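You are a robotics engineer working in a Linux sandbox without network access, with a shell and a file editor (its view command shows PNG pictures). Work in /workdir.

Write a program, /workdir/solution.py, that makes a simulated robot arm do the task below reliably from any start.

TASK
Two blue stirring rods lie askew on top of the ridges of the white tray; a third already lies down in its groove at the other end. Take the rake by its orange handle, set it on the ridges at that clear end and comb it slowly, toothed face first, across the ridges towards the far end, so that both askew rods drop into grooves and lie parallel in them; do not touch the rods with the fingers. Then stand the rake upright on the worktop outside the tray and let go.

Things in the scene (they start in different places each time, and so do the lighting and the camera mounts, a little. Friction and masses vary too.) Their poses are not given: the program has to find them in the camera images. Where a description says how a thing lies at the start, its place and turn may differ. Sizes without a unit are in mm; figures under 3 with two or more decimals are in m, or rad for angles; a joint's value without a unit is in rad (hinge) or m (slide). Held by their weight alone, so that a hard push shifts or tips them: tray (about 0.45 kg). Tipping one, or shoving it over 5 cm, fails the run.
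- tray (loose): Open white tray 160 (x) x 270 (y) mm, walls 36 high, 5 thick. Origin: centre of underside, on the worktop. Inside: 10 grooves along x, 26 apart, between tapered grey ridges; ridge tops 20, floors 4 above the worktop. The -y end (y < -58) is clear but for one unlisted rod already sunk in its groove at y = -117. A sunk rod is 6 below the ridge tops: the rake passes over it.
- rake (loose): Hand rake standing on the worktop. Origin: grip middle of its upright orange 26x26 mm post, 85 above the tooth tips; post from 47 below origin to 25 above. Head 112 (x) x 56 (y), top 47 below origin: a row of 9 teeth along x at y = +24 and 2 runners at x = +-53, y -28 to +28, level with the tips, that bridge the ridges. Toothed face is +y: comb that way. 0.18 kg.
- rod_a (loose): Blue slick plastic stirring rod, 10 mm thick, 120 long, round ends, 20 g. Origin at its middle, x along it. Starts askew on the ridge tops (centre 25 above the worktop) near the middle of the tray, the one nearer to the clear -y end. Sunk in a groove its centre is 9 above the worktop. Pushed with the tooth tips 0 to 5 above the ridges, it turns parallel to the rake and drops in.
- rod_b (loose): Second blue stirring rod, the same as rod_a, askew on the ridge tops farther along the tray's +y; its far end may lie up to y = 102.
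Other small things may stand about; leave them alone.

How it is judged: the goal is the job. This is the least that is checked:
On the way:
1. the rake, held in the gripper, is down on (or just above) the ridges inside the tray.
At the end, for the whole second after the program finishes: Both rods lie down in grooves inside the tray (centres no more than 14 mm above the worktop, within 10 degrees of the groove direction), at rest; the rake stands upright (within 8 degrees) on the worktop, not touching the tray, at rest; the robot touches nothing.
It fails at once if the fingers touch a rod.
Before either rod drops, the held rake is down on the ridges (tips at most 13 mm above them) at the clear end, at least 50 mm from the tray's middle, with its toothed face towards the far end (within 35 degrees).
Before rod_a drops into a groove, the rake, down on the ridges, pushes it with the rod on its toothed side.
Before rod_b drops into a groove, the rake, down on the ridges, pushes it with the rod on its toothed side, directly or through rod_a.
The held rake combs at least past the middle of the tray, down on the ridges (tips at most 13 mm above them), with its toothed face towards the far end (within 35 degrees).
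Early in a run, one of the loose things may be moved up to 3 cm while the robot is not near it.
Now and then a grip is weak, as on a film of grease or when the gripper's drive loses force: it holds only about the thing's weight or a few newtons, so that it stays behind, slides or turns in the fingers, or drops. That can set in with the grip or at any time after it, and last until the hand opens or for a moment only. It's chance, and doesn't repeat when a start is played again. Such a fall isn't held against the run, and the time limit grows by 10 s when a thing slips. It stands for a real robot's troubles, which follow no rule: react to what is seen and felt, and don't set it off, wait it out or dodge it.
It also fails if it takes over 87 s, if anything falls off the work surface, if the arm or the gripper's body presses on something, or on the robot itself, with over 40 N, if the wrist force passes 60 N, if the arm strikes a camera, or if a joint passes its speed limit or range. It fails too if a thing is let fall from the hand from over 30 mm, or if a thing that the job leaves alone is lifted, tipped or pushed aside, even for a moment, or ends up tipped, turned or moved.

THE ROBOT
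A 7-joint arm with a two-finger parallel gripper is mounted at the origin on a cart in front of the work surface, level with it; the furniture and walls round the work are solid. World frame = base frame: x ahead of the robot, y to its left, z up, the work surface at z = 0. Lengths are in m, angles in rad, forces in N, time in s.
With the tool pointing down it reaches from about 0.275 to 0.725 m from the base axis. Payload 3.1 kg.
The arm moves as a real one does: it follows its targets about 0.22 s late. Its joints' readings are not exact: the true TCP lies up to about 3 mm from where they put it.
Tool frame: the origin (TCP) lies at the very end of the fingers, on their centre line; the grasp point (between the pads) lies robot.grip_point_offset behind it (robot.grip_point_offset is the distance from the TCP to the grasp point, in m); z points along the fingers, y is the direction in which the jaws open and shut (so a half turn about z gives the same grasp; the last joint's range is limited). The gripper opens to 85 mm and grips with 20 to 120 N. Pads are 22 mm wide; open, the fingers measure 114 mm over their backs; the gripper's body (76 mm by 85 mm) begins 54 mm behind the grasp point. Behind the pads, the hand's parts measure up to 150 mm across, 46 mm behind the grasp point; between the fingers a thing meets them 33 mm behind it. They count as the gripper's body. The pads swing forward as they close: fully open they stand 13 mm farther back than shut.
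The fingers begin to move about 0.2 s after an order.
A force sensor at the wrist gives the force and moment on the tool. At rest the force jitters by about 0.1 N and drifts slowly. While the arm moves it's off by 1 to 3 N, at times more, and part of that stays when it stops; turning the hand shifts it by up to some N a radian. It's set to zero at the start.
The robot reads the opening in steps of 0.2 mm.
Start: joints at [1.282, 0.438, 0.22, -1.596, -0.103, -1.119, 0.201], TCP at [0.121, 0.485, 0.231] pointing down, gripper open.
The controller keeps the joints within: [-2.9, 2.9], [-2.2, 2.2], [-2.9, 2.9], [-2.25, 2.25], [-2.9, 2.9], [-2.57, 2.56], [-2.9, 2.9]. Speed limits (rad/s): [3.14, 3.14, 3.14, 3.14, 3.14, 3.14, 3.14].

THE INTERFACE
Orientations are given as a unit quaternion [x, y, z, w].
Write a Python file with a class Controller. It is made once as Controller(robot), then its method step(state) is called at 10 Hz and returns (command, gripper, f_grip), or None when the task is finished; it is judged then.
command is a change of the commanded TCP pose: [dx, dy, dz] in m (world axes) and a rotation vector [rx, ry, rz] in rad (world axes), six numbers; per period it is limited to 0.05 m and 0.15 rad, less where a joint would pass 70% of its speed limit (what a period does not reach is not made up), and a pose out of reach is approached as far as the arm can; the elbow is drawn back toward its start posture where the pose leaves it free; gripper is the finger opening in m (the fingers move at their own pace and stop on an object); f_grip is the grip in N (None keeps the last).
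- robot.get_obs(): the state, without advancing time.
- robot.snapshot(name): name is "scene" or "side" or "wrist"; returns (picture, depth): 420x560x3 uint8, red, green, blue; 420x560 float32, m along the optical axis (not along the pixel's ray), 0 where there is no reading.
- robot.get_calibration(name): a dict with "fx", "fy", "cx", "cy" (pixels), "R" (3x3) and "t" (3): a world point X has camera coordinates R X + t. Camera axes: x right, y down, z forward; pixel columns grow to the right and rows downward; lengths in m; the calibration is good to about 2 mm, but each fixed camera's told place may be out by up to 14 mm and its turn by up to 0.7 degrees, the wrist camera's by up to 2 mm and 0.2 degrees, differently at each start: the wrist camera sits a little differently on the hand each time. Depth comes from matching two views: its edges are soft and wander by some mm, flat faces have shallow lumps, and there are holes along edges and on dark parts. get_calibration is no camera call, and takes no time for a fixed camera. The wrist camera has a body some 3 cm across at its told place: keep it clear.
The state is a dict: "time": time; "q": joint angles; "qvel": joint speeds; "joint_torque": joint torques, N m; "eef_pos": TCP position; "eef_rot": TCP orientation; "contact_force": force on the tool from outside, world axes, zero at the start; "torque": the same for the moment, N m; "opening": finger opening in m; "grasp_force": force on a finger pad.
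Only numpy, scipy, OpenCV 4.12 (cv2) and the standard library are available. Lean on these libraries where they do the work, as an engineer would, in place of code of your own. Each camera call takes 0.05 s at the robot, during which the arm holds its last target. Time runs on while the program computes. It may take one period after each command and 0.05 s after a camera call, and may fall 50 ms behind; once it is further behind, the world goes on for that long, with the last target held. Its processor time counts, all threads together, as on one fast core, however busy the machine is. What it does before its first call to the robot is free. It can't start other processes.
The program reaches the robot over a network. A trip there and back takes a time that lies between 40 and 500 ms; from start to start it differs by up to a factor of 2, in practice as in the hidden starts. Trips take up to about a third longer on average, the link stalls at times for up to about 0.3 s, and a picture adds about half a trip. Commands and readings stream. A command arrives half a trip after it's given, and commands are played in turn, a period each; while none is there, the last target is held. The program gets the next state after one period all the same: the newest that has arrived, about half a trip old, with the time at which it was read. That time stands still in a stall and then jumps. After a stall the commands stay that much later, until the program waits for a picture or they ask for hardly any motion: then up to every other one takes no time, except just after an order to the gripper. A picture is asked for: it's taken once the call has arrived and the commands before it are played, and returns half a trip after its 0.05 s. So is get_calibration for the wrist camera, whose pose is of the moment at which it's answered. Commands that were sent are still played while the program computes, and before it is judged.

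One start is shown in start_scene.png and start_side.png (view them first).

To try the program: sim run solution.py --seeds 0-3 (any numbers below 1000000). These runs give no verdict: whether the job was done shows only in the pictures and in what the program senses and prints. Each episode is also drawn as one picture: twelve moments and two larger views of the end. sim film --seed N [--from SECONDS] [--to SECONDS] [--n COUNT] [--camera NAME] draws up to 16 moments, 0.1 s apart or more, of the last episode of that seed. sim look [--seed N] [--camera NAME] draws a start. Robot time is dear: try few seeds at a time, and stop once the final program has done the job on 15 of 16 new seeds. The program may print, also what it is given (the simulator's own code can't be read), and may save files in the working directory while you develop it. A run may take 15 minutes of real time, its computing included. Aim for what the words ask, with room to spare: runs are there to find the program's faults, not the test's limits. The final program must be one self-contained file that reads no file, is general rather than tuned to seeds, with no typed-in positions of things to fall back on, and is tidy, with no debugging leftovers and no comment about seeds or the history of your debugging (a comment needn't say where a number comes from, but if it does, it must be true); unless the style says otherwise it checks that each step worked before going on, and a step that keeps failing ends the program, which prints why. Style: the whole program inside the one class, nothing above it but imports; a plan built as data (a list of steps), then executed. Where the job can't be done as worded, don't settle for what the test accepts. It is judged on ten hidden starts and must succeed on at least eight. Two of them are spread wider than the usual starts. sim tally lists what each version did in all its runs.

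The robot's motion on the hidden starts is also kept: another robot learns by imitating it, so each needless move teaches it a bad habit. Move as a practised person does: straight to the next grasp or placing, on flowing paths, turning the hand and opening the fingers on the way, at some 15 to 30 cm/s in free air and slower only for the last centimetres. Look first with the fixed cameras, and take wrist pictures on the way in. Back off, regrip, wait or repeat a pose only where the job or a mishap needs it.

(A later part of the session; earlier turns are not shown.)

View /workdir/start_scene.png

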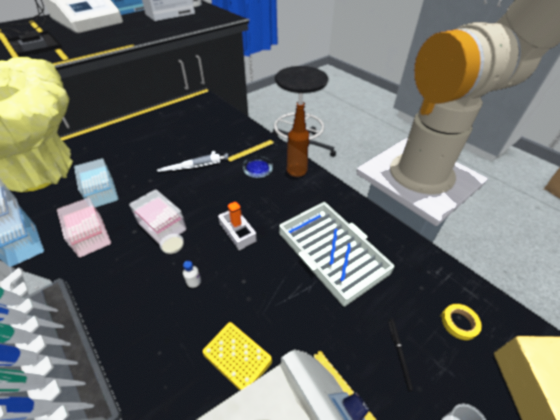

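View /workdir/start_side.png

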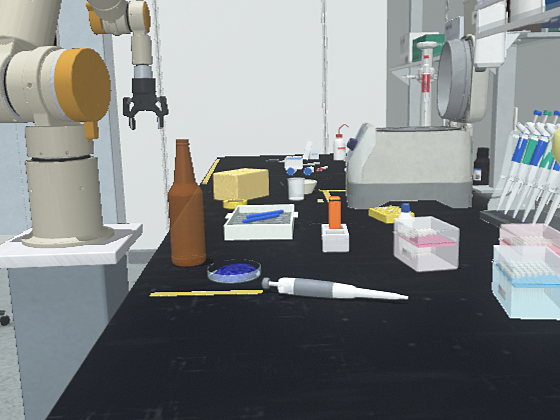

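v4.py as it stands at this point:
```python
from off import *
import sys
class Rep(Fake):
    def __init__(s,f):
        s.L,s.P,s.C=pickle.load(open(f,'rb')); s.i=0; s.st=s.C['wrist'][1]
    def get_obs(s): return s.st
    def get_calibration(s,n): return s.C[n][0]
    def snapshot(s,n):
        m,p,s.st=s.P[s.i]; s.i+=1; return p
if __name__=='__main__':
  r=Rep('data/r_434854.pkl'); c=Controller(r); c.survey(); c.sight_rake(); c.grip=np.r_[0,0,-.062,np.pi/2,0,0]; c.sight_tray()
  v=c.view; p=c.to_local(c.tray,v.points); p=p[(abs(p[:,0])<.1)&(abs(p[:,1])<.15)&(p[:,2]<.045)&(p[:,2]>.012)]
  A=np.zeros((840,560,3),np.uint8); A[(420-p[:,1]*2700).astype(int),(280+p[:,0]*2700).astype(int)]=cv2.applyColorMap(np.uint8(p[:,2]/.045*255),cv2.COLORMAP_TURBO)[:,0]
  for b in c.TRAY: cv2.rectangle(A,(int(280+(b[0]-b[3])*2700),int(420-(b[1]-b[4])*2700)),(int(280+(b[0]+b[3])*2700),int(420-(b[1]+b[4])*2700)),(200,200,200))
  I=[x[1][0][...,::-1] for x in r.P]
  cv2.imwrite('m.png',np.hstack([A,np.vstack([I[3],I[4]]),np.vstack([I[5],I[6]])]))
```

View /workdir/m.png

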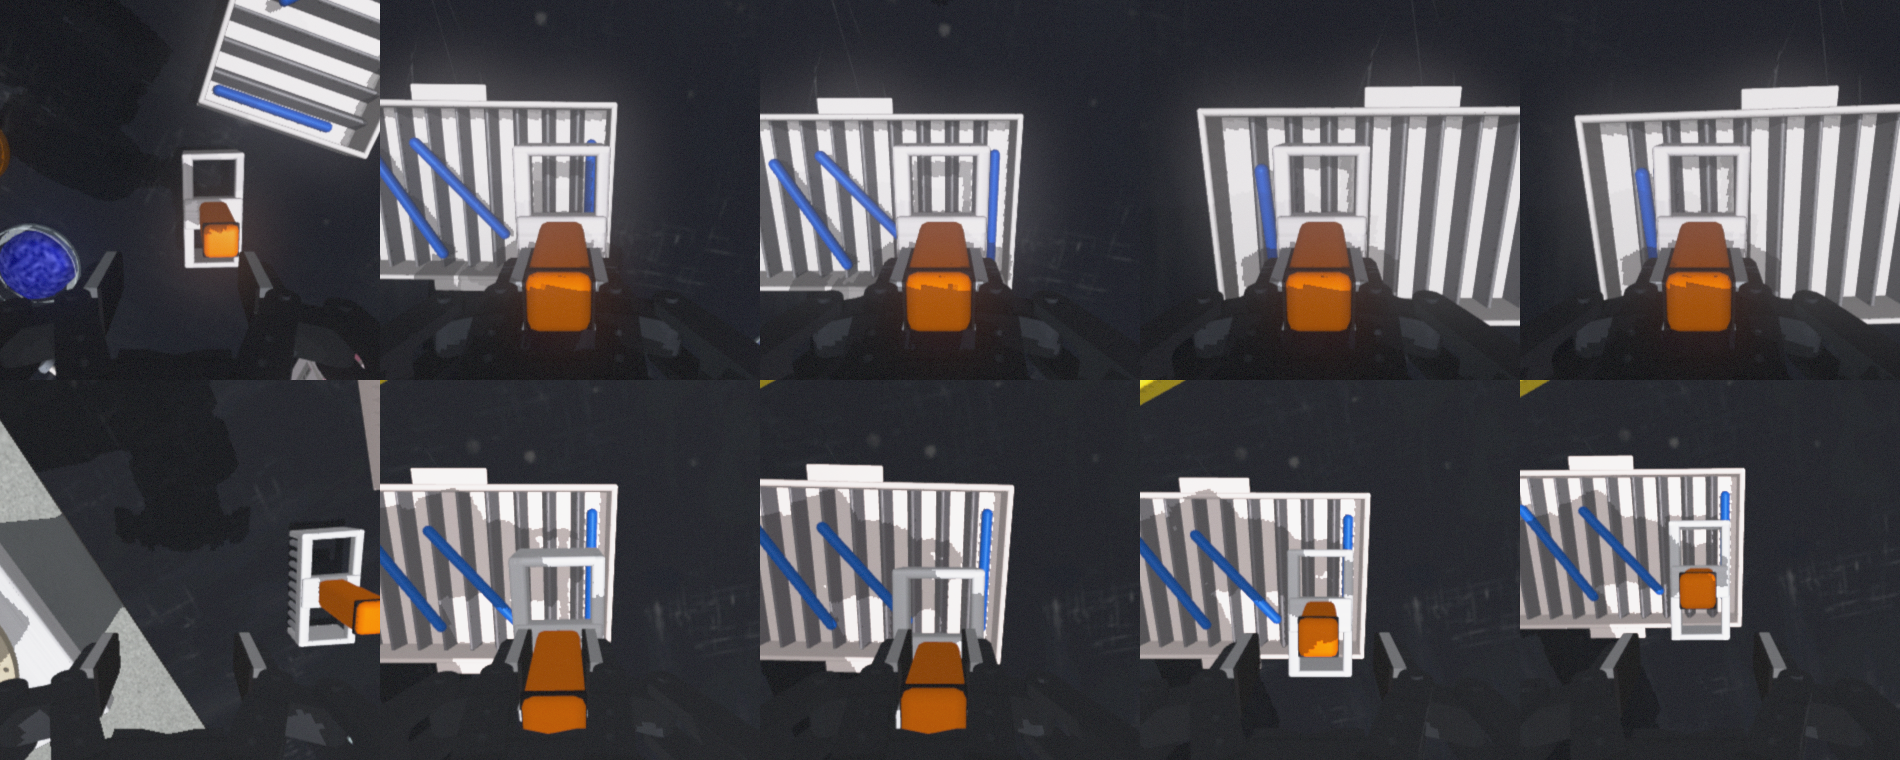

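```bash
cd /workdir; cat > v7.py <<'E'
from v4 import *
A=np.zeros((1000,1800,3),np.uint8)
def plot(p,col,i,j,o,sc,boxes):
    for b in boxes: cv2.rectangle(A,(int(o[0]+(b[i]-b[3+i])*sc),int(o[1]-(b[j]-b[3+j])*sc)),(int(o[0]+(b[i]+b[3+i])*sc),int(o[1]-(b[j]+b[3+j])*sc)),(0,0,200))
    A[np.clip((o[1]-p[:,j]*sc).astype(int),0,999),np.clip((o[0]+p[:,i]*sc).astype(int),0,1799)]=col
def cols(v): return np.where(v.blue[:,None],[255,150,0],np.where(v.orange[:,None],[0,150,255],np.where(v.pale[:,None],[255,255,255],[90,90,90])))
r=Rep('data/r_453507.pkl'); c=Controller(r); c.survey(); c.sight_rake(); c.grip=np.r_[0,0,-.065,0,0,0]; c.sight_tray(); r.i=5
for k in range(2):
  v=c.look('wrist'); t=c.locate_tray(v,c.tray); p=c.to_local(t,v.points); m=(abs(p[:,0])<.07)&(p[:,1]>0)&(p[:,1]<.15)&(p[:,2]<.065)
  plot(p[m],cols(v)[m],1,2,(20+k*600,300),3800,c.TRAY[-3:]); m&=(p[:,2]<.035)&(p[:,2]>.01); plot(p[m],cols(v)[m],1,0,(20+k*600,650),3800,c.TRAY[-3:])
r=Rep('data/r_468449.pkl'); c=Controller(r); c.survey(); c.sight_rake(); print(c.rake,c.teeth_evidence); r.i-=1; v=c.look('wrist'); p=c.to_local(c.rake,v.points); m=(abs(p[:,:2])<.08).all(1)&(p[:,2]>.01)&(p[:,2]<.12)
plot(p[m],cols(v)[m],0,1,(1500,150),3000,c.RAKE)
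c.grip=np.r_[0,0,-.0632,0,0,0]; c.sight_tray(); v=c.view; rk=c.locate_held_rake(v,c.held_rake(v.hand)); p=c.to_local(rk,v.points); m=(abs(p[:,:2])<.08).all(1)&(p[:,2]>.0)&(p[:,2]<.12)
plot(p[m],cols(v)[m],0,2,(1500,900),3800,c.RAKE)
cv2.imwrite('m.png',A)
E
python3 v7.py; sim film --seed 9 --from 16.5 --to 21 --camera wrist;  sim film --seed 10 --from 3 --to 7.2 --camera scene
```

View /workdir/m.png

View /workdir/pics/part_3_9.png

```text
tray scene [0.5491 0.0043 0.     0.1811 0.     0.    ] 2702.0 0.76
  end 266
dir -0.23958333333333334 0.02017503768552548
rake side [ 0.5328 -0.2248 -0.0049  2.0007  0.      0.    ] 285 400 [0.117 0.059 0.026]
   side 1 78 77 0
   side -1 0 0 0
rake scene [ 0.531  -0.2309 -0.0028  2.0532  0.      0.    ] 285 325 [0.113 0.059 0.029]
   side 1 63 58 2
   side -1 132 0 105
rake wrist [ 0.5638 -0.2241 -0.0006  2.0649 -0.0051  0.0068] 397 400 [0.113 0.054 0.021]
   side 1 0 0 0
   side -1 0 0 0
tray wrist [ 0.5594  0.0082 -0.0006  0.1724  0.      0.    ] 2256.0 0.72
  end 1852
tray wrist [ 0.5571  0.0227 -0.0006  0.175   0.      0.    ] 2201.0 0.91
  end 4794
tray wrist [ 0.5562  0.0402 -0.0006  0.2035  0.      0.    ] 2121.0 0.9
  end 4804
tray scene [0.622  0.0466 0.     2.932  0.     0.    ] 2784.99951171875 0.78
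  end 341
dir 0.2433234421364985 -0.020189932957187313
rake side [ 0.424  -0.1173  0.0017  1.1042  0.      0.    ] 261 358 [0.115 0.06  0.021]
   side 1 0 0 0
   side -1 78 7 51
rake scene [ 0.4269 -0.1237 -0.0009  1.058   0.      0.    ] 238 273 [0.117 0.056 0.029]
   side 1 13 0 0
   side -1 0 0 0
rake wrist [ 0.4322 -0.1332 -0.0017  1.1327  0.0035  0.0069] 392 400 [0.114 0.059 0.023]
   side 1 52 26 11
   side -1 50 0 50
[ 0.4322 -0.1332  0.      1.1327  0.      0.    ] 0.5177304964539007
tray wrist [ 0.6272  0.0441 -0.0017  6.0853  0.      0.    ] 2178.0 0.78
  end 2411
rake wrist [ 0.5884 -0.0398  0.0788 -0.2045  0.0004 -0.0083] 399 400 [0.051 0.054 0.018]
picture: /workdir/pics/part_3_9.png
picture: /workdir/pics/part_4_10.png
```

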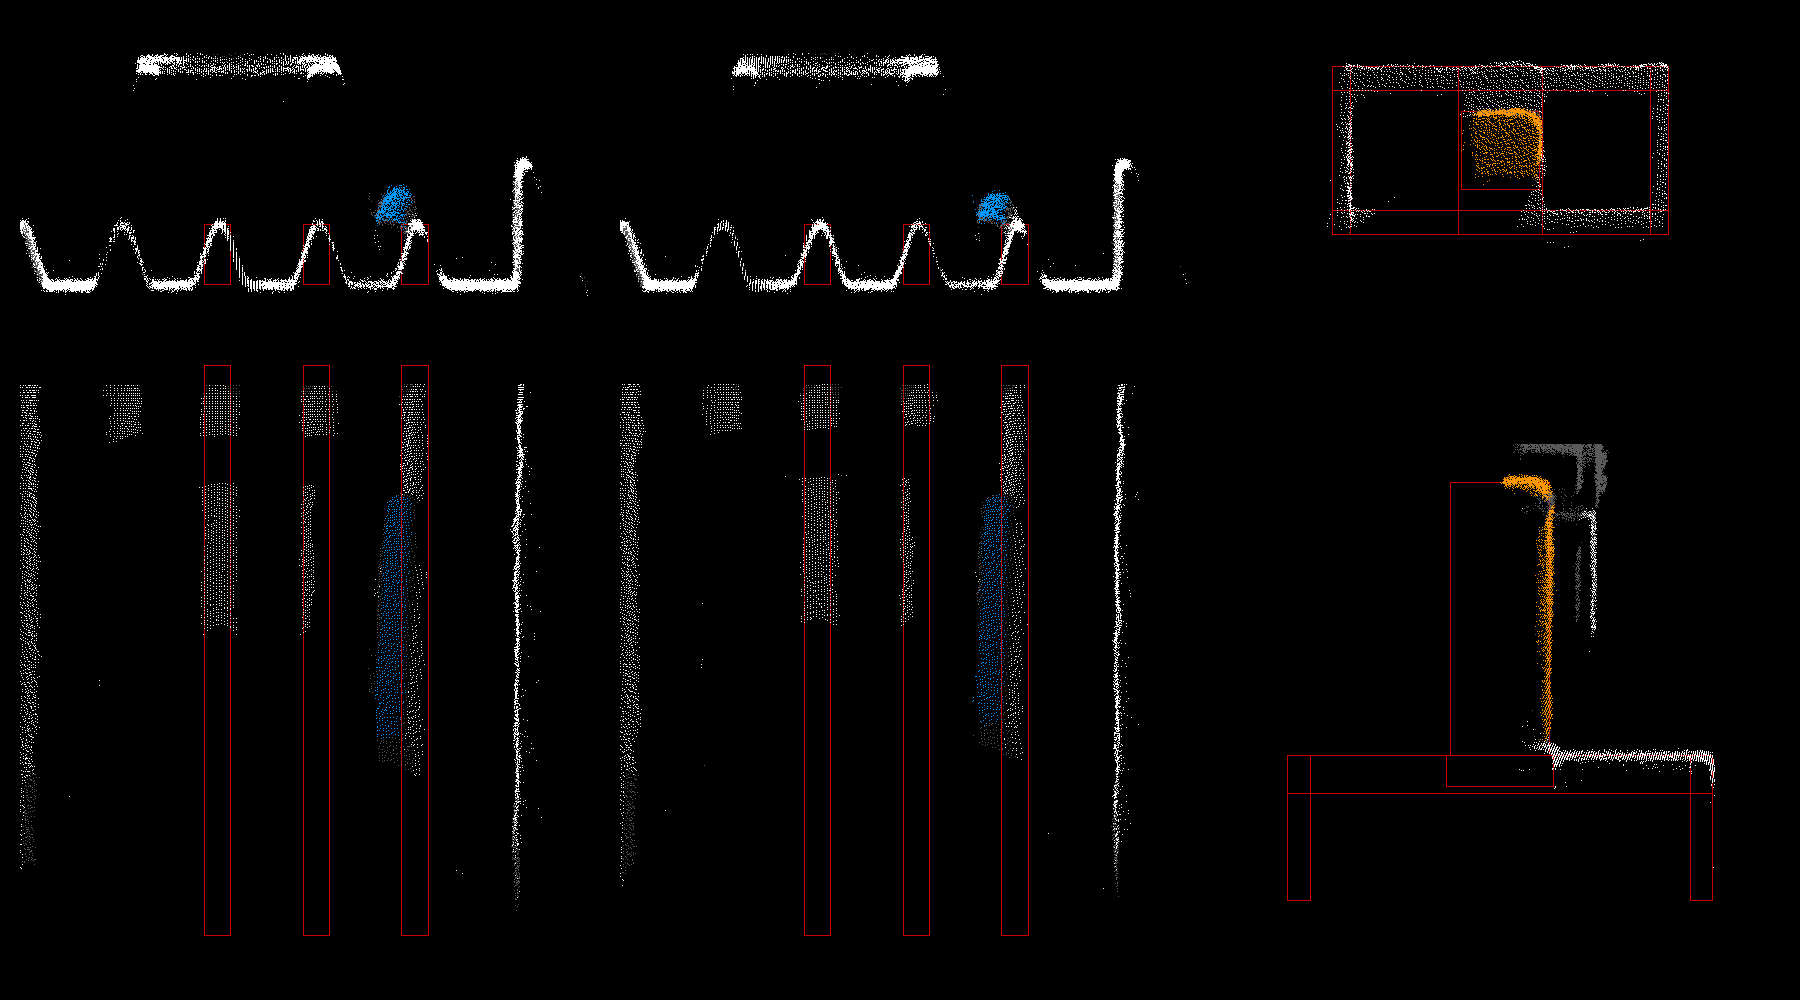

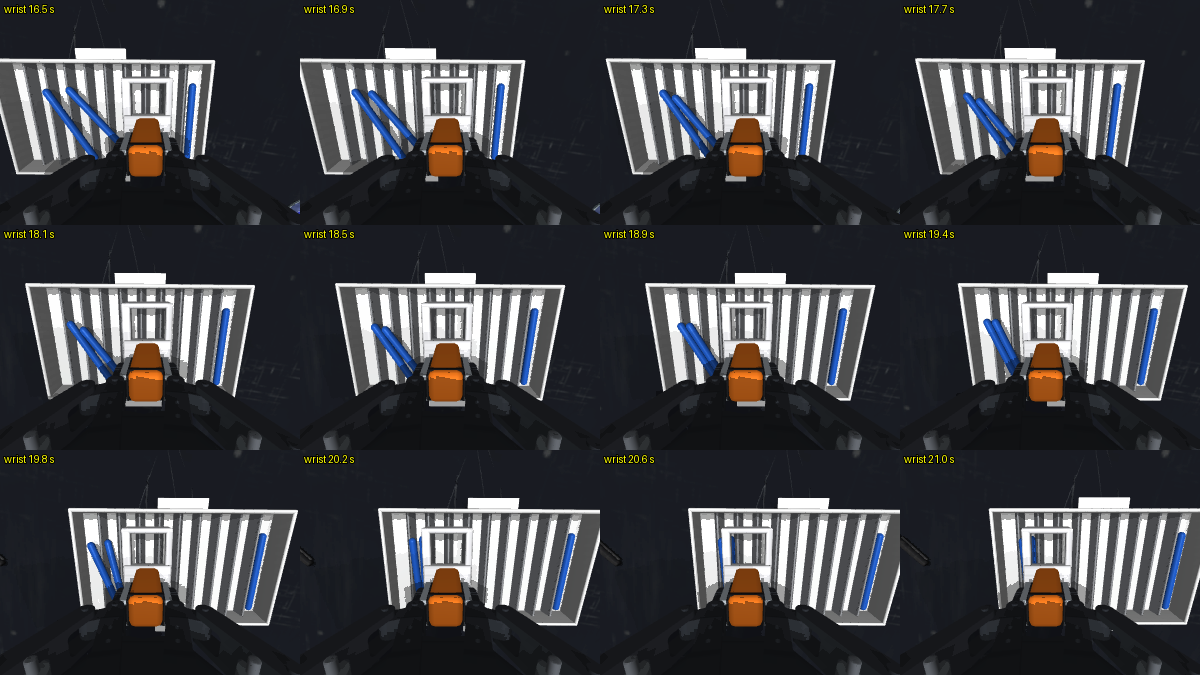

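```bash
cd /workdir; sim film --seed 10 --from 4.0 --to 6.2 --camera wrist; awk '$1>3.6&&$1<5.8' data/live_468449.txt
```

View /workdir/pics/part_4_10.png

View /workdir/pics/part_5_10.png

```text
picture: /workdir/pics/part_5_10.png
 3.62 reach_for_rake [314.36 -58.67 164.08] [311.88 -36.23 170.15] [ 0.3  0.  -0. ] 58.0 0.0 [-0.07 -0.01  0.  ]
 3.73 grasp          [316.78 -60.2  163.57] [312.72 -47.07 168.83] [ 0.5 -0.4  0.3] 58.0 0.0 [-0.05 -0.   -0.  ]
 4.21 grasp          [323.99 -64.76 162.04] [315.23 -55.88 166.24] [-0.1  0.2 -0. ] 58.0 0.0 [-0.01 -0.02 -0.  ]
 4.33 grasp          [335.99 -72.35 159.44] [315.31 -56.14 166.14] [-0.1  0.4  0.1] 58.0 0.0 [-0.01 -0.02  0.  ]
 4.43 grasp          [352.77 -82.95 155.68] [315.41 -56.36 166.11] [ 0.1 -0.  -0.1] 58.0 0.0 [-0.01  0.    0.02]
 4.53 grasp          [374.3  -96.57 150.58] [316.35 -57.2  165.96] [-0.4  0.1  0.2] 58.0 0.0 [-0.01  0.01 -0.  ]
 4.62 grasp          [ 395.97 -110.27  144.94] [318.92 -59.06 164.95] [-0.1  0.1  0.3] 58.0 0.0 [ 0.03  0.02 -0.01]
 4.73 grasp          [ 412.74 -120.88  139.87] [325.83 -64.53 162.34] [-0.7 -0.1 -0.2] 58.0 0.0 [0.01 0.06 0.  ]
 4.80 grasp          [ 424.57 -128.36  135.35] [333.6  -69.28 160.46] [-0.7 -0.   0.5] 58.0 0.0 [ 0.    0.02 -0.01]
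 4.80 grasp          [ 431.24 -132.58  131.24] [333.6  -69.28 160.46] [-0.7 -0.   0.5] 58.0 0.0 [ 0.    0.02 -0.01]
 4.80 grasp          [ 432.21 -133.19  126.54] [333.6  -69.28 160.46] [-0.7 -0.   0.5] 58.0 0.0 [ 0.    0.02 -0.01]
 5.13 grasp          [ 432.21 -133.19  116.75] [ 388.8  -103.08  146.02] [ 0.4 -0.8 -0.9] 58.0 0.0 [-0.07 -0.12 -0.  ]
 5.23 grasp          [ 432.21 -133.19  104.04] [ 392.86 -107.79  144.23] [-0.6 -0.5 -0.4] 58.0 0.0 [-0.04  0.02 -0.02]
 5.33 grasp          [ 432.21 -133.19   94.2 ] [ 399.21 -111.73  143.52] [-0.5 -0.1  0.3] 58.0 0.0 [ 0.01  0.06 -0.01]
 5.41 grasp          [ 432.21 -133.19   84.39] [ 408.82 -116.67  141.41] [ 0.5  0.6 -0.6] 58.0 0.0 [-0.01 -0.01 -0.01]
 5.53 grasp          [ 432.21 -133.19   74.58] [ 421.52 -124.9   136.12] [ 0.4  0.1 -0.1] 58.0 0.0 [-0.03 -0.05 -0.01]
 5.54 grasp          [ 432.21 -133.19   66.21] [ 422.83 -125.93  135.33] [ 0.3 -0.4 -0.4] 58.0 0.0 [-0.03 -0.07 -0.02]
 5.73 grasp          [ 432.21 -133.19   63.3 ] [ 428.8  -131.77  125.5 ] [-1.   0.2  0.2] 58.0 0.0 [-0.01  0.07 -0.  ]
```

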